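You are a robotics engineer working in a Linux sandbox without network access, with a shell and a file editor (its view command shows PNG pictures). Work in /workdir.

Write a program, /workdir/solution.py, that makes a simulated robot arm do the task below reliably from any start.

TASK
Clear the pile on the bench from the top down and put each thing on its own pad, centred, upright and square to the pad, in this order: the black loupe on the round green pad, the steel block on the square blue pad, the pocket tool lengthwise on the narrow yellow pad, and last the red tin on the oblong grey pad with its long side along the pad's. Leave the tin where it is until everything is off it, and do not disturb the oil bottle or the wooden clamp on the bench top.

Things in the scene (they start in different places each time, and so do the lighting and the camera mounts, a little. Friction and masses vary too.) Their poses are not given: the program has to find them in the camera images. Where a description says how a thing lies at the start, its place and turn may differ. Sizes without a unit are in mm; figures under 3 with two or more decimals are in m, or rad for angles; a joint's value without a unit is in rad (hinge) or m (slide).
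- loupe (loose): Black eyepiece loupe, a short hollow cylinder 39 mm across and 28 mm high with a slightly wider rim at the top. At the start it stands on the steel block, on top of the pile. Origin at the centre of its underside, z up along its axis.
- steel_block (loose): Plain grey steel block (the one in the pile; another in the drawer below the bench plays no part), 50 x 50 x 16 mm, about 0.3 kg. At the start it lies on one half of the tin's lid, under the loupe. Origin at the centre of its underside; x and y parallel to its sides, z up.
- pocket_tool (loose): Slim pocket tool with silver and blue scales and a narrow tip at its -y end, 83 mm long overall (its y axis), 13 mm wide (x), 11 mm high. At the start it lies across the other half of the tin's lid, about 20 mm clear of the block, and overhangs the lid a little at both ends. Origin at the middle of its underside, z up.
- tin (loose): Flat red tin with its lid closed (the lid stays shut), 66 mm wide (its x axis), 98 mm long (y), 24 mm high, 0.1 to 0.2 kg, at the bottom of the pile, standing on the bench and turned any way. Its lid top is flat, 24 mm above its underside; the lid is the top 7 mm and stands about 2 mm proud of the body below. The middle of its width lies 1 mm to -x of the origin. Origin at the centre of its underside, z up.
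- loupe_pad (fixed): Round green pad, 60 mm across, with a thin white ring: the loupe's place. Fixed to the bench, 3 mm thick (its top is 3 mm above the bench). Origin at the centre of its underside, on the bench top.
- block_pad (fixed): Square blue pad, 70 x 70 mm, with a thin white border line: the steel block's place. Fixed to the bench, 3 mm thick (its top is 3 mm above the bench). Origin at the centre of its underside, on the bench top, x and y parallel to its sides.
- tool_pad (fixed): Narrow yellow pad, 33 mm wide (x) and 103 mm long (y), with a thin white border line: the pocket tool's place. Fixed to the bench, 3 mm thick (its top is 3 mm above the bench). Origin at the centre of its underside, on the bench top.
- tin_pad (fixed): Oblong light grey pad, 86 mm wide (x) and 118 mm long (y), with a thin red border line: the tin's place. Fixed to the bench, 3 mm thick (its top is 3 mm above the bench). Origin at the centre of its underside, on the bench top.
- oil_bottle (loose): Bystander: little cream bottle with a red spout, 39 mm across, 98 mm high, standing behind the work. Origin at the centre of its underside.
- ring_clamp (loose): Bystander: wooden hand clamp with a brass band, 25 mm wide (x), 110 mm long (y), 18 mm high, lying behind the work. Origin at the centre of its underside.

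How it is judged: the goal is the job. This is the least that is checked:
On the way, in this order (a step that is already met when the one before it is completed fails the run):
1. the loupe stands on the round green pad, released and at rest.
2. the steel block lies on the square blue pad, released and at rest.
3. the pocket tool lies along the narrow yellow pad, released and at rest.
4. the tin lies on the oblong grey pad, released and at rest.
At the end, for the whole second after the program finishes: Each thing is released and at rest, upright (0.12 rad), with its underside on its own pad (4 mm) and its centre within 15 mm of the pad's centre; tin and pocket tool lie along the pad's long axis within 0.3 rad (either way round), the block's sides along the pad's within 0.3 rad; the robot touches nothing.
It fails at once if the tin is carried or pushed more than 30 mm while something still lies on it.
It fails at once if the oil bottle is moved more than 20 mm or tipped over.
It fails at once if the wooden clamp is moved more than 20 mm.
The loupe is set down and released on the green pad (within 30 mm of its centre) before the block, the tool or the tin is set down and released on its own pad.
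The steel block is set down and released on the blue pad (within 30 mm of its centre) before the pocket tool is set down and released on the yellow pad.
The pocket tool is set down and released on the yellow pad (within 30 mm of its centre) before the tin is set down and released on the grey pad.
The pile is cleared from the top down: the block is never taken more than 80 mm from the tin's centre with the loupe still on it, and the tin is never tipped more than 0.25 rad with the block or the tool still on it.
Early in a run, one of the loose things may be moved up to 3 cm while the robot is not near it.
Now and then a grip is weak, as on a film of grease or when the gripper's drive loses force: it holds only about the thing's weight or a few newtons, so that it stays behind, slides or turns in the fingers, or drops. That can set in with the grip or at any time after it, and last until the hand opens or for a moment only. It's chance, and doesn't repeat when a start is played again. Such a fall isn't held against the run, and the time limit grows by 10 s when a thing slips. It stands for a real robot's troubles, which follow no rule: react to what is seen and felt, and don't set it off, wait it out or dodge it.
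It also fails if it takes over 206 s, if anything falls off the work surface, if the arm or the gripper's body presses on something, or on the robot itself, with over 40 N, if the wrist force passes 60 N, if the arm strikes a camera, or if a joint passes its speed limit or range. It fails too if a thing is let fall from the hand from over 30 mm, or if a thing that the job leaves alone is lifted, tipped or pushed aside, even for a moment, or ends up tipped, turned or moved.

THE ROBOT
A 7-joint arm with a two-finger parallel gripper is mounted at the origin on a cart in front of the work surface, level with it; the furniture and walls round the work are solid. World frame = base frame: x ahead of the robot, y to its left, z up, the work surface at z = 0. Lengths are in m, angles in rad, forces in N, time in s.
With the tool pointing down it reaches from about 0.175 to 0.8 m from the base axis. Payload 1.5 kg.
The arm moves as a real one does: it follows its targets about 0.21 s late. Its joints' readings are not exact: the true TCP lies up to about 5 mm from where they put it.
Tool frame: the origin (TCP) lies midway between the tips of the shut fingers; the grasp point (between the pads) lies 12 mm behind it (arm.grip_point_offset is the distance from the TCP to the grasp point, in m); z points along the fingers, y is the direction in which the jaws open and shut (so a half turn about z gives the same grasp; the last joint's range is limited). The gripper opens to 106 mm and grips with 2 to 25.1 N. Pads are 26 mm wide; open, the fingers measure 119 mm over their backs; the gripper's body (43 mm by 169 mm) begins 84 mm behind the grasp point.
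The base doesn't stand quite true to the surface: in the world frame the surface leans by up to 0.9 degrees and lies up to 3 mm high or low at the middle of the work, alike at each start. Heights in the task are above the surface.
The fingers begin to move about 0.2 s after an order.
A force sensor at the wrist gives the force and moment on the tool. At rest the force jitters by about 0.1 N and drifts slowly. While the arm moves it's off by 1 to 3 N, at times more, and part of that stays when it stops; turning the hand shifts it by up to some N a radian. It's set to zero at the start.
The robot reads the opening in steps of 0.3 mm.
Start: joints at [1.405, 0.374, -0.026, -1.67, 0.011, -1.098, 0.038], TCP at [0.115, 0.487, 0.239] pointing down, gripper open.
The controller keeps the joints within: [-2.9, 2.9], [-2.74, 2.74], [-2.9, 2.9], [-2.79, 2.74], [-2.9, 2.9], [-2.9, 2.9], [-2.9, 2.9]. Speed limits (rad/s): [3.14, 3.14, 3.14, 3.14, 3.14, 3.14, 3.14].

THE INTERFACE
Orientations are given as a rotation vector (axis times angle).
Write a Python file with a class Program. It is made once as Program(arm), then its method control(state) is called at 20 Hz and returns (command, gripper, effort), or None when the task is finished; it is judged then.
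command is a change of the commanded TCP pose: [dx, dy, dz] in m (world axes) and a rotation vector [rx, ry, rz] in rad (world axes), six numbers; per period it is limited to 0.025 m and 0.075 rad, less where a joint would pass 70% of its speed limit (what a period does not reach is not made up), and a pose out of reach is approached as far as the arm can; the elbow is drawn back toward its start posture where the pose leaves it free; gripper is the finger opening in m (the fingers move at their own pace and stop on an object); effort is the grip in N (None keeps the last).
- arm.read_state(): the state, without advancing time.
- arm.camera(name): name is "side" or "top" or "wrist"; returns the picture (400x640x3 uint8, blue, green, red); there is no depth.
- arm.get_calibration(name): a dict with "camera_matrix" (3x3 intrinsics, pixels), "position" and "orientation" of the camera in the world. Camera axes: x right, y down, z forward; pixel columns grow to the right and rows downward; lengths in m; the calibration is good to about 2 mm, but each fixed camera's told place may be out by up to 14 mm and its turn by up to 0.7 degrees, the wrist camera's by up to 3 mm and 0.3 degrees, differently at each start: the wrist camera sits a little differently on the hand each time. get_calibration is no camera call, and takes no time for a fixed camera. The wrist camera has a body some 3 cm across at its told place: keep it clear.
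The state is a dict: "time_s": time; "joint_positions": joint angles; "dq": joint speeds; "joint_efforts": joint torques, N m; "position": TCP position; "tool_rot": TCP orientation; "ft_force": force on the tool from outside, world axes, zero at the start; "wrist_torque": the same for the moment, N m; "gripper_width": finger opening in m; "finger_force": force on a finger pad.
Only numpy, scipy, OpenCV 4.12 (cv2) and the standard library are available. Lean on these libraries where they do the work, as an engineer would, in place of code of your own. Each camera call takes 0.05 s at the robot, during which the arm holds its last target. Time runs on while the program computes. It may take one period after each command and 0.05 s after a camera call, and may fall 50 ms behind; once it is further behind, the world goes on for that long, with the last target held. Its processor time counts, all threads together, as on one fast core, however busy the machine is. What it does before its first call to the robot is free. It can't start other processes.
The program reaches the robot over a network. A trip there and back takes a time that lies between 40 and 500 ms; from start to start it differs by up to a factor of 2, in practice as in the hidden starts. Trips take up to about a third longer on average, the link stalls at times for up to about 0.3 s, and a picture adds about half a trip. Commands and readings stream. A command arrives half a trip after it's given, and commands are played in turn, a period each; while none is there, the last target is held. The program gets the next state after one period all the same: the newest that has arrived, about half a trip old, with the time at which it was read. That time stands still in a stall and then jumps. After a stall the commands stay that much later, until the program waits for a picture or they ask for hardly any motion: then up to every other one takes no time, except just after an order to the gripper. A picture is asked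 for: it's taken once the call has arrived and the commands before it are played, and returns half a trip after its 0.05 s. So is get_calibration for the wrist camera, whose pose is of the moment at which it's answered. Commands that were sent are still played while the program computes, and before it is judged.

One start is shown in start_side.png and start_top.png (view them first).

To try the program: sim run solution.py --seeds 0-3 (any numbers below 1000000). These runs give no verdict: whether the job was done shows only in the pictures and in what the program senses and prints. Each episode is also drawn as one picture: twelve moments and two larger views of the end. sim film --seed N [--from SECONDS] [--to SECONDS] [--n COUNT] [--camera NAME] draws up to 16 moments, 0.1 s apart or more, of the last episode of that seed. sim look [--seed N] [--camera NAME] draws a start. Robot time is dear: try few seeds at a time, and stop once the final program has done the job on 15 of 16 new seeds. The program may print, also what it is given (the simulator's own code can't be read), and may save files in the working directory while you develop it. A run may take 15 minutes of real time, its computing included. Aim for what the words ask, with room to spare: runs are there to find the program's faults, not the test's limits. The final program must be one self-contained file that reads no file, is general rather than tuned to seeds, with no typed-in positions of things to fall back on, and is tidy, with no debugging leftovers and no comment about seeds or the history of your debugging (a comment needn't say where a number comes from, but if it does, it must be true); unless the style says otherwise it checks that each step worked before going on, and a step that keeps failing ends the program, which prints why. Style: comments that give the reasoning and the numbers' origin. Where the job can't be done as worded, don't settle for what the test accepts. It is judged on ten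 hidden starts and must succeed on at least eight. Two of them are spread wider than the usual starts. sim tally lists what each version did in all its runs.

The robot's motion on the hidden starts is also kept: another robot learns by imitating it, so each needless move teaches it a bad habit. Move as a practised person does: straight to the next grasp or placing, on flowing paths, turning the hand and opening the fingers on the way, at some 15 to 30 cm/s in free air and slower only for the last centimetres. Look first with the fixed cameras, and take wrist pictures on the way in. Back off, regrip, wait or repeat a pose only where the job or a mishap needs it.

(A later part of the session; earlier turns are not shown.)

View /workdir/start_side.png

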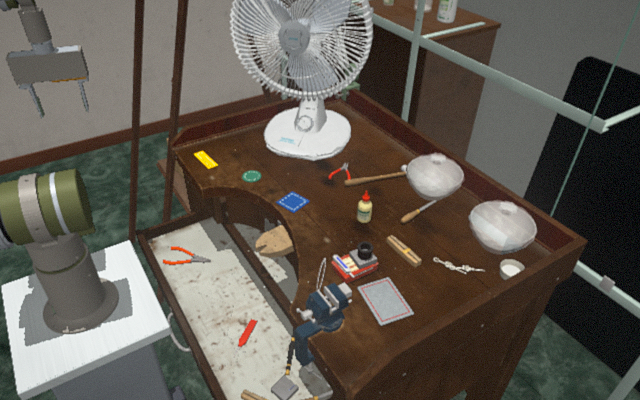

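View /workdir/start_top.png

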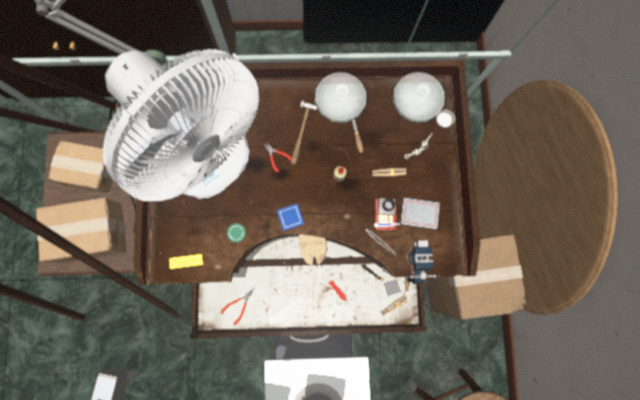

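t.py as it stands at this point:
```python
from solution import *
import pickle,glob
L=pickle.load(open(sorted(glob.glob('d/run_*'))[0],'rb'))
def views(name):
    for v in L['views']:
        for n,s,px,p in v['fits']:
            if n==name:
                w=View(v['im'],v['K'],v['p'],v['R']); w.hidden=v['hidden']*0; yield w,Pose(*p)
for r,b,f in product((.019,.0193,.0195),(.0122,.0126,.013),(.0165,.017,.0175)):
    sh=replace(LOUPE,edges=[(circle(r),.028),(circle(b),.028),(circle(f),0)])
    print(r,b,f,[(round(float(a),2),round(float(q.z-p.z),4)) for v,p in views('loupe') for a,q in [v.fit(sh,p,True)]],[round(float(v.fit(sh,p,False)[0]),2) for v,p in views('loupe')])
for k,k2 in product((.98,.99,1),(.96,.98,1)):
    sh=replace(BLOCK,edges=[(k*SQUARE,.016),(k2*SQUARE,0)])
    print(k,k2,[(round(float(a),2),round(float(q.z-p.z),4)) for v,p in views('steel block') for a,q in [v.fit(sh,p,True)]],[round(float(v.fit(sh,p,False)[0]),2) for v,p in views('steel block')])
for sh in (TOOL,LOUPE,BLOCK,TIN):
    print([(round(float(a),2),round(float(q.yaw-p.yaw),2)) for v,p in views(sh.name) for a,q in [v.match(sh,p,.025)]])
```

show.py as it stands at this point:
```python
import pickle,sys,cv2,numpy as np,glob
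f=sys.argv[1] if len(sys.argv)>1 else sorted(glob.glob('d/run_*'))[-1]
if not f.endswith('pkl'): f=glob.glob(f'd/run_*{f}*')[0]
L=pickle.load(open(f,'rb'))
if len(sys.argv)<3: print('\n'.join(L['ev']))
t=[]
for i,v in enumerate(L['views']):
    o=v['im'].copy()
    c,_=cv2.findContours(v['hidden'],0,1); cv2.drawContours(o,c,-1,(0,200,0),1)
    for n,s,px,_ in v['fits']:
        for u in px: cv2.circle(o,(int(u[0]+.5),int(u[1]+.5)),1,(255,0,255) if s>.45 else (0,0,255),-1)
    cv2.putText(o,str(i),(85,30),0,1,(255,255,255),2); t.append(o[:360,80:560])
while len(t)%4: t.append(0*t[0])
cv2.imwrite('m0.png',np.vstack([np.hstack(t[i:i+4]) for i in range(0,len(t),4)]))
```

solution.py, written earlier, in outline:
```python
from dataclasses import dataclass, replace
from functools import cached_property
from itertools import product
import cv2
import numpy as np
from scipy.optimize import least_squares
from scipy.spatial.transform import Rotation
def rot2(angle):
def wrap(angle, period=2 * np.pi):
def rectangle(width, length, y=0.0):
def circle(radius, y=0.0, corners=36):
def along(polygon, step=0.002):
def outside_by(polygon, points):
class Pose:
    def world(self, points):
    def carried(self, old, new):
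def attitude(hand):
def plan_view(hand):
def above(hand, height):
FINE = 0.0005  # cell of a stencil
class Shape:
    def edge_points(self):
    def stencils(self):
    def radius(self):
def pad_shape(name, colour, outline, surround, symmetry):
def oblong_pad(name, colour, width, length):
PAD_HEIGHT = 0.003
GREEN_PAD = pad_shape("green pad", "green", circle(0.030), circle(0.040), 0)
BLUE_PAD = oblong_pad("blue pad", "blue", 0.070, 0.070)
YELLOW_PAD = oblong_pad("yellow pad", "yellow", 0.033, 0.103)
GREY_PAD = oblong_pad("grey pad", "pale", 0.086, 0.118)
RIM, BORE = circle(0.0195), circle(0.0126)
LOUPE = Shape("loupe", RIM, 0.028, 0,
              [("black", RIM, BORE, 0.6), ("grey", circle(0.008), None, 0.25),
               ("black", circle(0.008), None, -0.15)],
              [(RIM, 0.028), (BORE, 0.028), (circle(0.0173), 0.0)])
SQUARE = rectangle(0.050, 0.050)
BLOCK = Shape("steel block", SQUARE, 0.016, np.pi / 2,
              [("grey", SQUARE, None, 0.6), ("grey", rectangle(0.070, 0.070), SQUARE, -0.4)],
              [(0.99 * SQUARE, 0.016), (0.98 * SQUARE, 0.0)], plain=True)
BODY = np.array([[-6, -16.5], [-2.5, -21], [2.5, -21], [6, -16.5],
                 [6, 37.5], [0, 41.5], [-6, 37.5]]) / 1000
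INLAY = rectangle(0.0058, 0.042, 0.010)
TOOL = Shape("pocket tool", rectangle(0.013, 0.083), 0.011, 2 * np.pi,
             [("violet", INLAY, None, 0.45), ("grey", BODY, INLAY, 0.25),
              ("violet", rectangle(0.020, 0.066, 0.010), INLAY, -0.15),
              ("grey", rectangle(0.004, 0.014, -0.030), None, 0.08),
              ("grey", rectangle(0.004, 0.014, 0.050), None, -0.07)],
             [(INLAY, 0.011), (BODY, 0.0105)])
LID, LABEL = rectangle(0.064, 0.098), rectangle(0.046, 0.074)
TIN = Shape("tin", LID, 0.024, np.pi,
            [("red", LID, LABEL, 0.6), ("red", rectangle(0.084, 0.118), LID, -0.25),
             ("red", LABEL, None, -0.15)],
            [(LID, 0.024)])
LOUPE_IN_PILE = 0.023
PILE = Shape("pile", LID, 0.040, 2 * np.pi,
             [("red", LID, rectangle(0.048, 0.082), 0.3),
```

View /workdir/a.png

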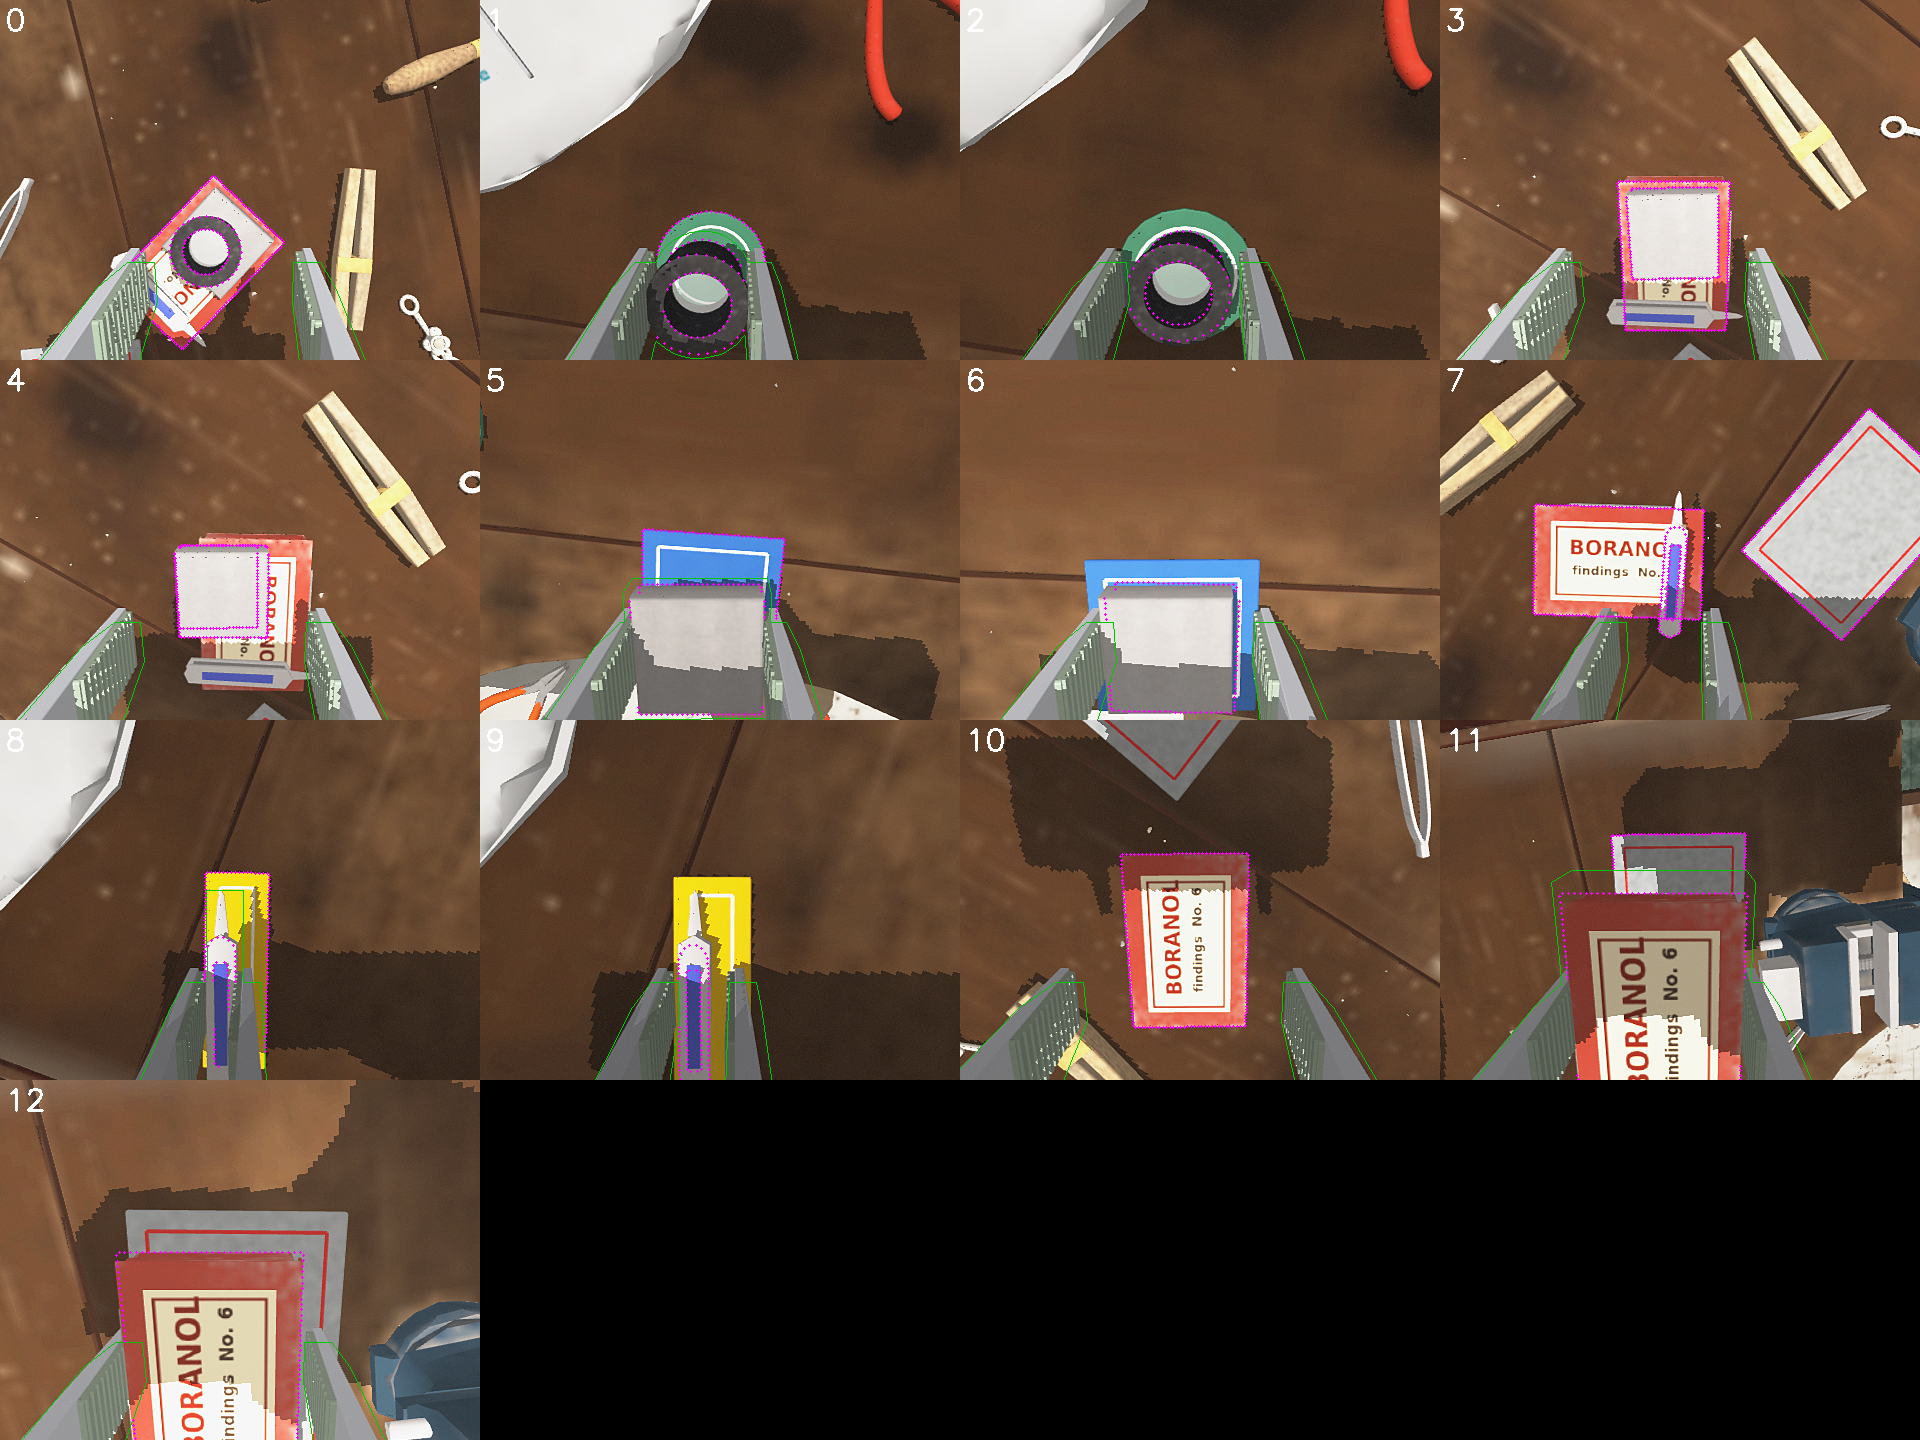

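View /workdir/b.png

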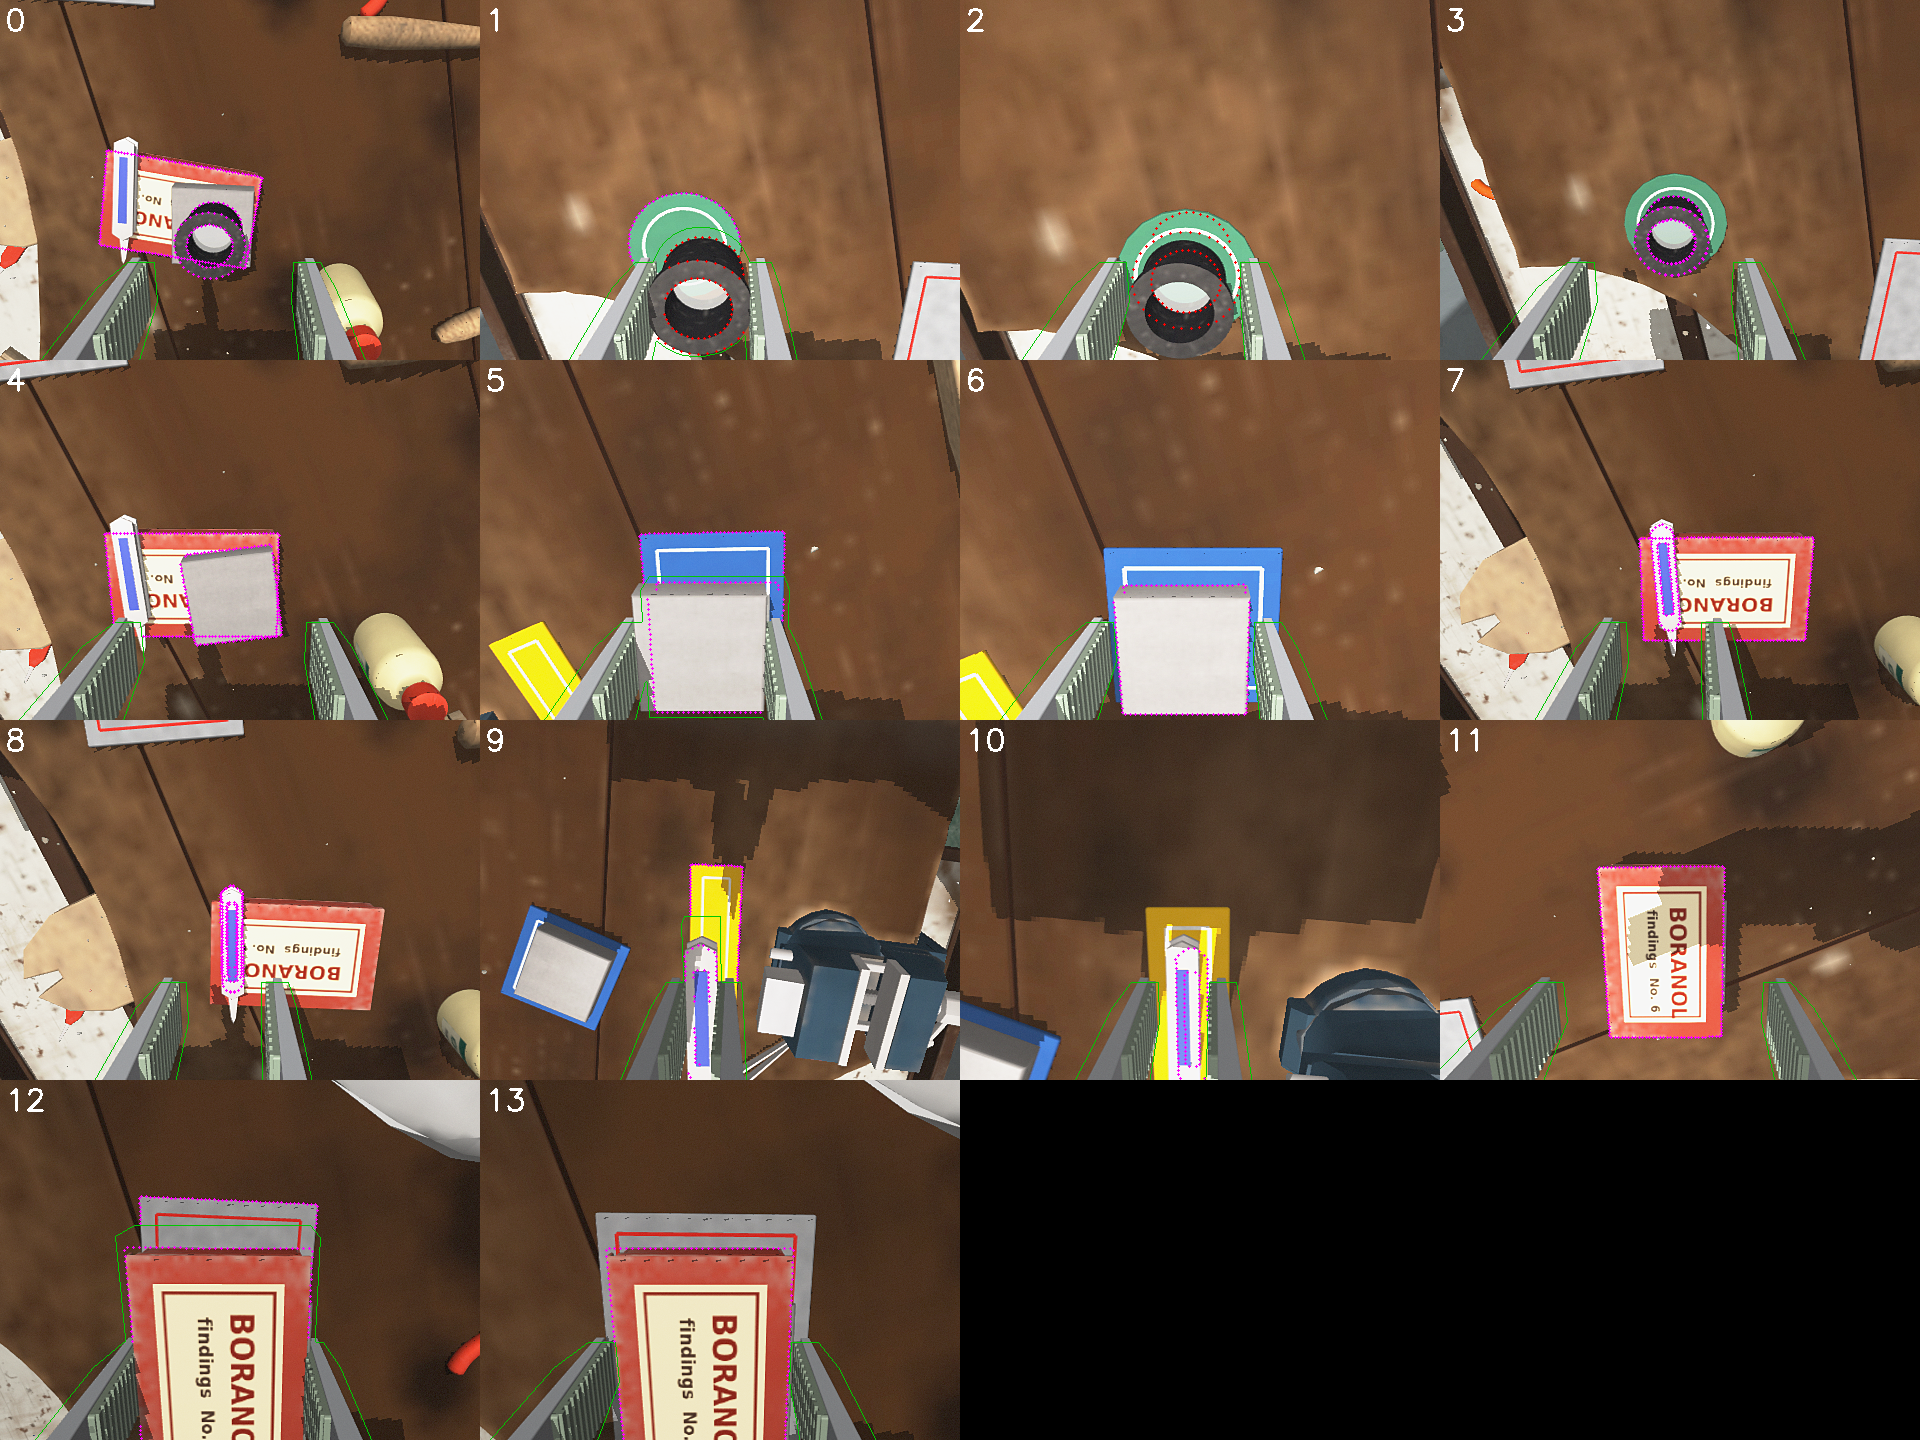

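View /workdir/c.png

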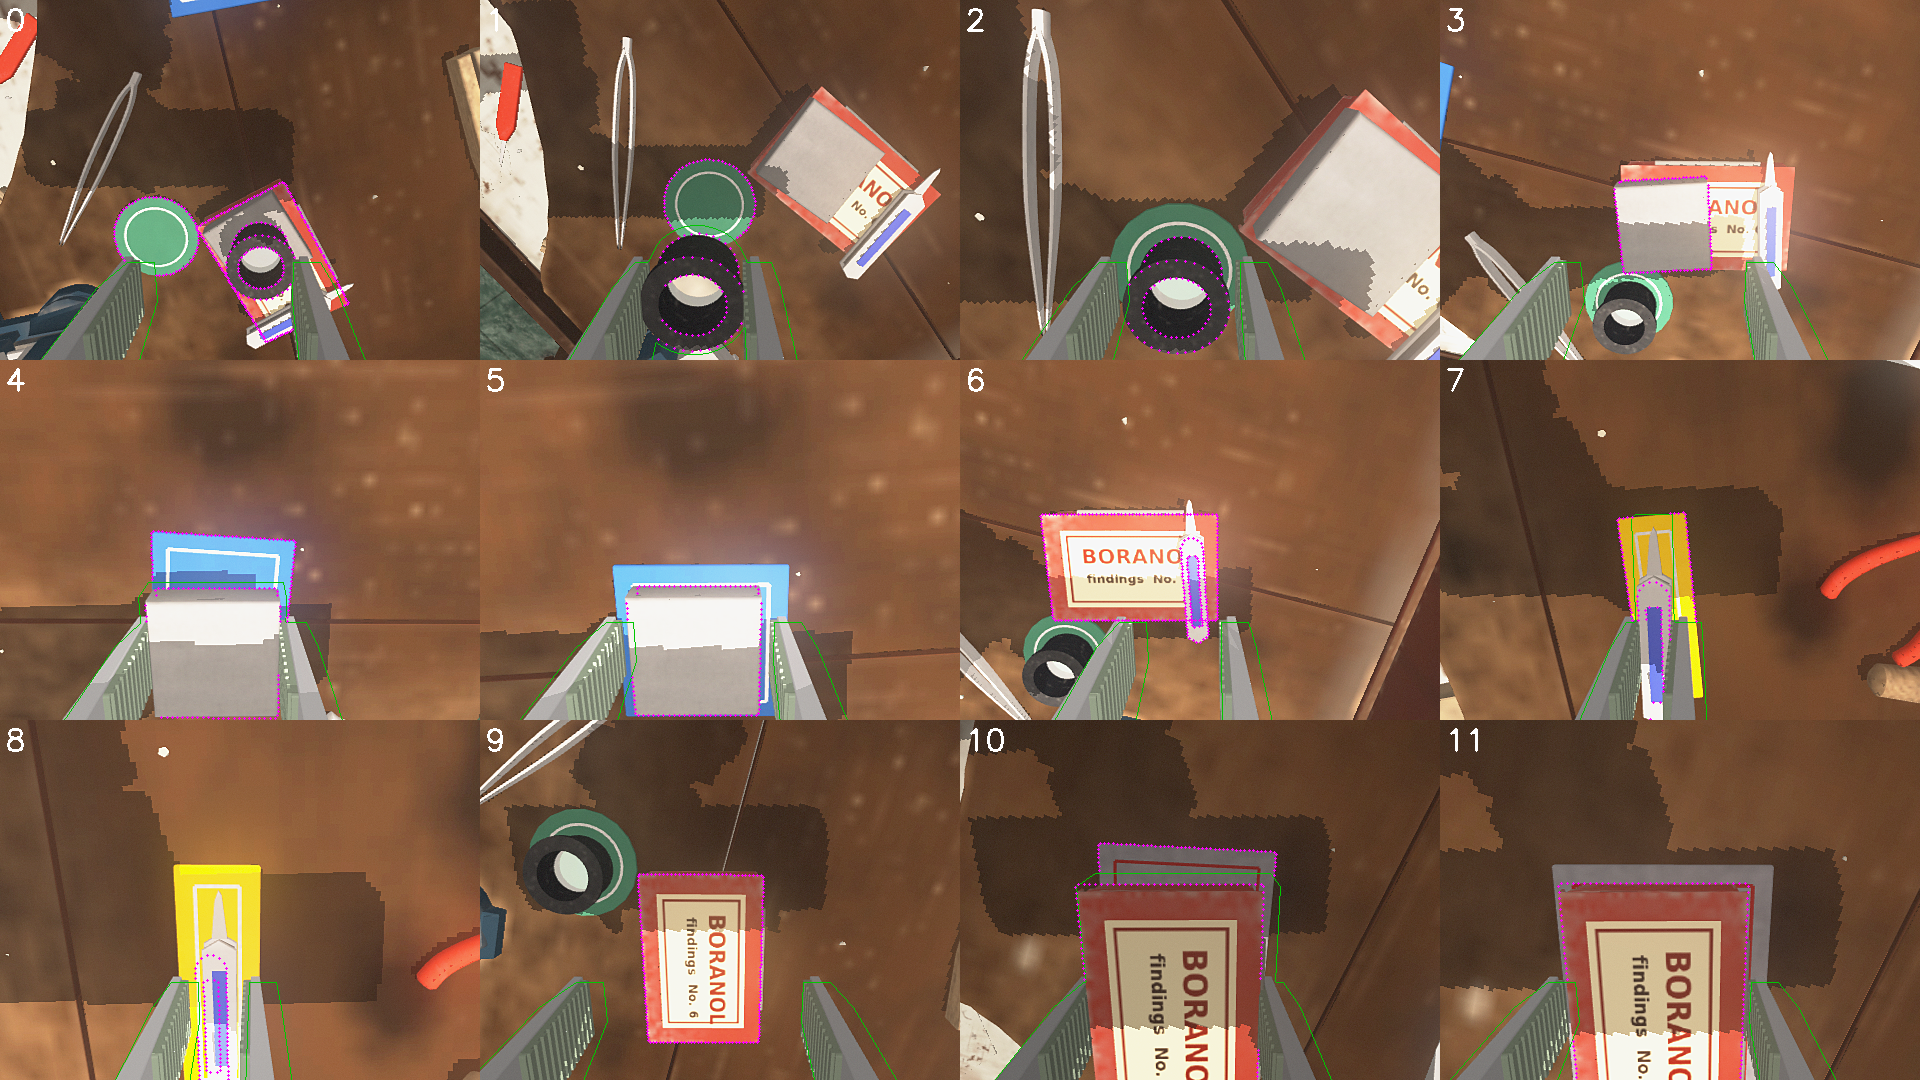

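```bash
cd /workdir; cat > t.py <<'E'
from solution import *
import pickle,glob
np.set_printoptions(precision=3,suppress=True,linewidth=200)
def samp(w,p,poly,z):
    u=w.project(p.world(np.c_[along(poly)[0],np.full(len(along(poly)[0]),z)])); u=u[w.sees(u)].round().astype(int)
    return w.smooth[u[:,1],u[:,0]]
A=[];B=[]
for f in sorted(glob.glob('d/run_*')):
    L=pickle.load(open(f,'rb'));print(f)
    for i,v in enumerate(L['views']):
        w=View(v['im'],v['K'],v['p'],v['R']); w.hidden=v['hidden']
        for n,s,px,p in v['fits']:
            if s<.6: continue
            p=Pose(*p)
            if n=='tin':
                A.append(samp(w,p,rectangle(.057,.09),.024)); B.append(samp(w,p,rectangle(.095,.13),.024))
            if n=='loupe':
                h=lambda c:np.percentile(cv2.cvtColor(c[None],cv2.COLOR_BGR2HSV)[0],[10,50,90],axis=0)[:,1:].T.astype(int).tolist()
                print(i,'loupe',h(samp(w,p,circle(.016),.028)),h(samp(w,p,circle(.004),.018)))
            if n=='steel block': print(i,'block',h(samp(w,p,rectangle(.035,.035),.016)))
            if n=='pocket tool': print(i,'tool',np.median(cv2.cvtColor(samp(w,p,rectangle(.002,.035,.01),.011)[None],40)[0],0),h(samp(w,p,rectangle(.009,.048,.01),.011)))
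    S=L['states']
    for a,b in zip(S,S[1:]):
        if a['open']==0 and b['open']: 
            print('   release',round(a['time_s'],1),a['position'],a['ft_force'])
A=np.vstack(A).astype(float);B=np.vstack(B).astype(float)
im=np.zeros((800,1600,3),'u1')
for k,(fx,fy) in enumerate([(lambda c:np.log((c[:,2]+1)/(c[:,1]+1))*500+100,lambda c:700-np.log((c[:,1]+1)/(c[:,0]+1))*800),(lambda c:c[:,2]*3,lambda c:780-c[:,1]*3)]):
    for C,col in ((B,(0,255,0)),(A,(0,0,255))):
        for x,y in zip(fx(C),fy(C)): cv2.circle(im,(int(x)+800*k,int(y)),1,col,-1)
im[::80,::3]=200; im[::3,::50]=200
cv2.imwrite('m0.png',im)
E
python3 t.py; for k in 3185 3312 3346 3344 3390; do python3 show.py $k | grep -E "fit (tin|.* pad)" | awk '{print $3, $(NF-1)}' | tr '\n' ' '; echo; done; python3 t.py >/dev/null
```

View /workdir/m0.png

```text
d/run_1799220820.324_3185.pkl
0 loupe [[5, 11, 14], [43, 46, 70]] [[3, 4, 5], [196, 197, 198]]
tin (0.5470,0.2420,0.0000,-3.051) green (0.4863,-0.4157,-0.0006,0.012) tin (0.5454,0.2444,-0.0002,-3.056) blue (0.7058,-0.0166,-0.0015,0.160) tin (0.5443,0.2437,-0.0005,-3.051) yellow (0.6551,0.1059,-0.0015,-0.222) yellow (0.6543,0.1061,-0.0009,-0.230) tin (0.5443,0.2432,0.0000,-3.049) tin (0.5828,-0.3134,0.0422,-3.499) grey (0.5844,-0.3109,-0.0006,-0.341) tin (0.5849,-0.3130,0.0024,-3.481) 
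tin (0.6545,-0.2451,-0.0018,-0.992) green (0.6525,0.1953,-0.0084,0.013) tin (0.6542,-0.2453,-0.0043,-0.992) blue (0.5788,0.0530,-0.0051,0.041) grey (0.5474,-0.3496,-0.0032,-0.147) tin (0.6570,-0.2517,-0.0042,-1.021) yellow (0.5741,0.4334,-0.0065,0.344) tin (0.6538,-0.2550,-0.0039,-1.012) tin (0.5482,-0.3520,0.1066,-0.147) grey (0.5439,-0.3499,-0.0045,-0.137) tin (0.5540,-0.3502,-0.0015,-0.134) 
tin (0.6435,-0.0214,-0.0017,-1.978) green (0.4881,0.2771,-0.0039,0.001) tin (0.6428,-0.0221,-0.0019,-1.980) blue (0.6270,-0.2940,-0.0024,-0.316) tin (0.6416,-0.0216,-0.0023,-1.981) yellow (0.5284,-0.3262,-0.0041,0.083) tin (0.6417,-0.0187,-0.0021,-1.979) tin (0.6339,0.1735,0.0401,-0.246) grey (0.6315,0.1736,-0.0035,-0.285) tin (0.6322,0.1737,-0.0005,-0.282) 
green (0.5253,-0.2771,-0.0021,0.001) tin (0.6038,-0.3079,0.0002,0.262) green (0.5238,-0.2745,-0.0014,0.008) blue (0.6146,-0.1022,-0.0016,-0.069) tin (0.6048,-0.3050,-0.0001,0.264) yellow (0.6588,0.1136,-0.0022,-0.032) tin (0.6015,-0.3102,-0.0007,0.259) tin (0.5124,0.3400,0.0410,0.364) grey (0.5136,0.3350,-0.0015,0.312) tin (0.5102,0.3399,0.0015,0.313) 
yellow (0.7087,-0.0296,-0.0015,-0.283) tin (0.5809,0.0875,-0.0002,3.018) green (0.6432,-0.1191,-0.0033,-0.012) tin (0.5785,0.0902,0.0001,3.016) blue (0.5171,0.4079,-0.0020,-0.234) tin (0.5802,0.0832,-0.0002,3.012) yellow (0.7053,-0.0327,-0.0016,-0.289) tin (0.5734,0.0840,-0.0021,3.016) tin (0.5586,-0.3346,0.0995,3.143) grey (0.5562,-0.3404,-0.0016,-0.025) tin (0.5560,-0.3429,0.0014,3.116) 
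Traceback (most recent call last):
  File "/workdir/t.py", line 19, in <module>
    print(i,'loupe',h(samp(w,p,circle(.016),.028)),h(samp(w,p,circle(.004),.018)))
                    ~^^^^^^^^^^^^^^^^^^^^^^^^^^^^^
  File "/workdir/t.py", line 18, in <lambda>
    h=lambda c:np.percentile(cv2.cvtColor(c[None],cv2.COLOR_BGR2HSV)[0],[10,50,90],axis=0)[:,1:].T.astype(int).tolist()
                             ~~~~~~~~~~~~^^^^^^^^^^^^^^^^^^^^^^^^^^^
cv2.error: OpenCV(4.12.0) /io/opencv/modules/imgproc/src/color.cpp:199: error: (-215:Assertion failed) !_src.empty() in function 'cvtColor'

Traceback (most recent call last):
  File "/workdir/t.py", line 19, in <module>
    print(i,'loupe',h(samp(w,p,circle(.016),.028)),h(samp(w,p,circle(.004),.018)))
                    ~^^^^^^^^^^^^^^^^^^^^^^^^^^^^^
  File "/workdir/t.py", line 18, in <lambda>
    h=lambda c:np.percentile(cv2.cvtColor(c[None],cv2.COLOR_BGR2HSV)[0],[10,50,90],axis=0)[:,1:].T.astype(int).tolist()
                             ~~~~~~~~~~~~^^^^^^^^^^^^^^^^^^^^^^^^^^^
cv2.error: OpenCV(4.12.0) /io/opencv/modules/imgproc/src/color.cpp:199: error: (-215:Assertion failed) !_src.empty() in function 'cvtColor'
```

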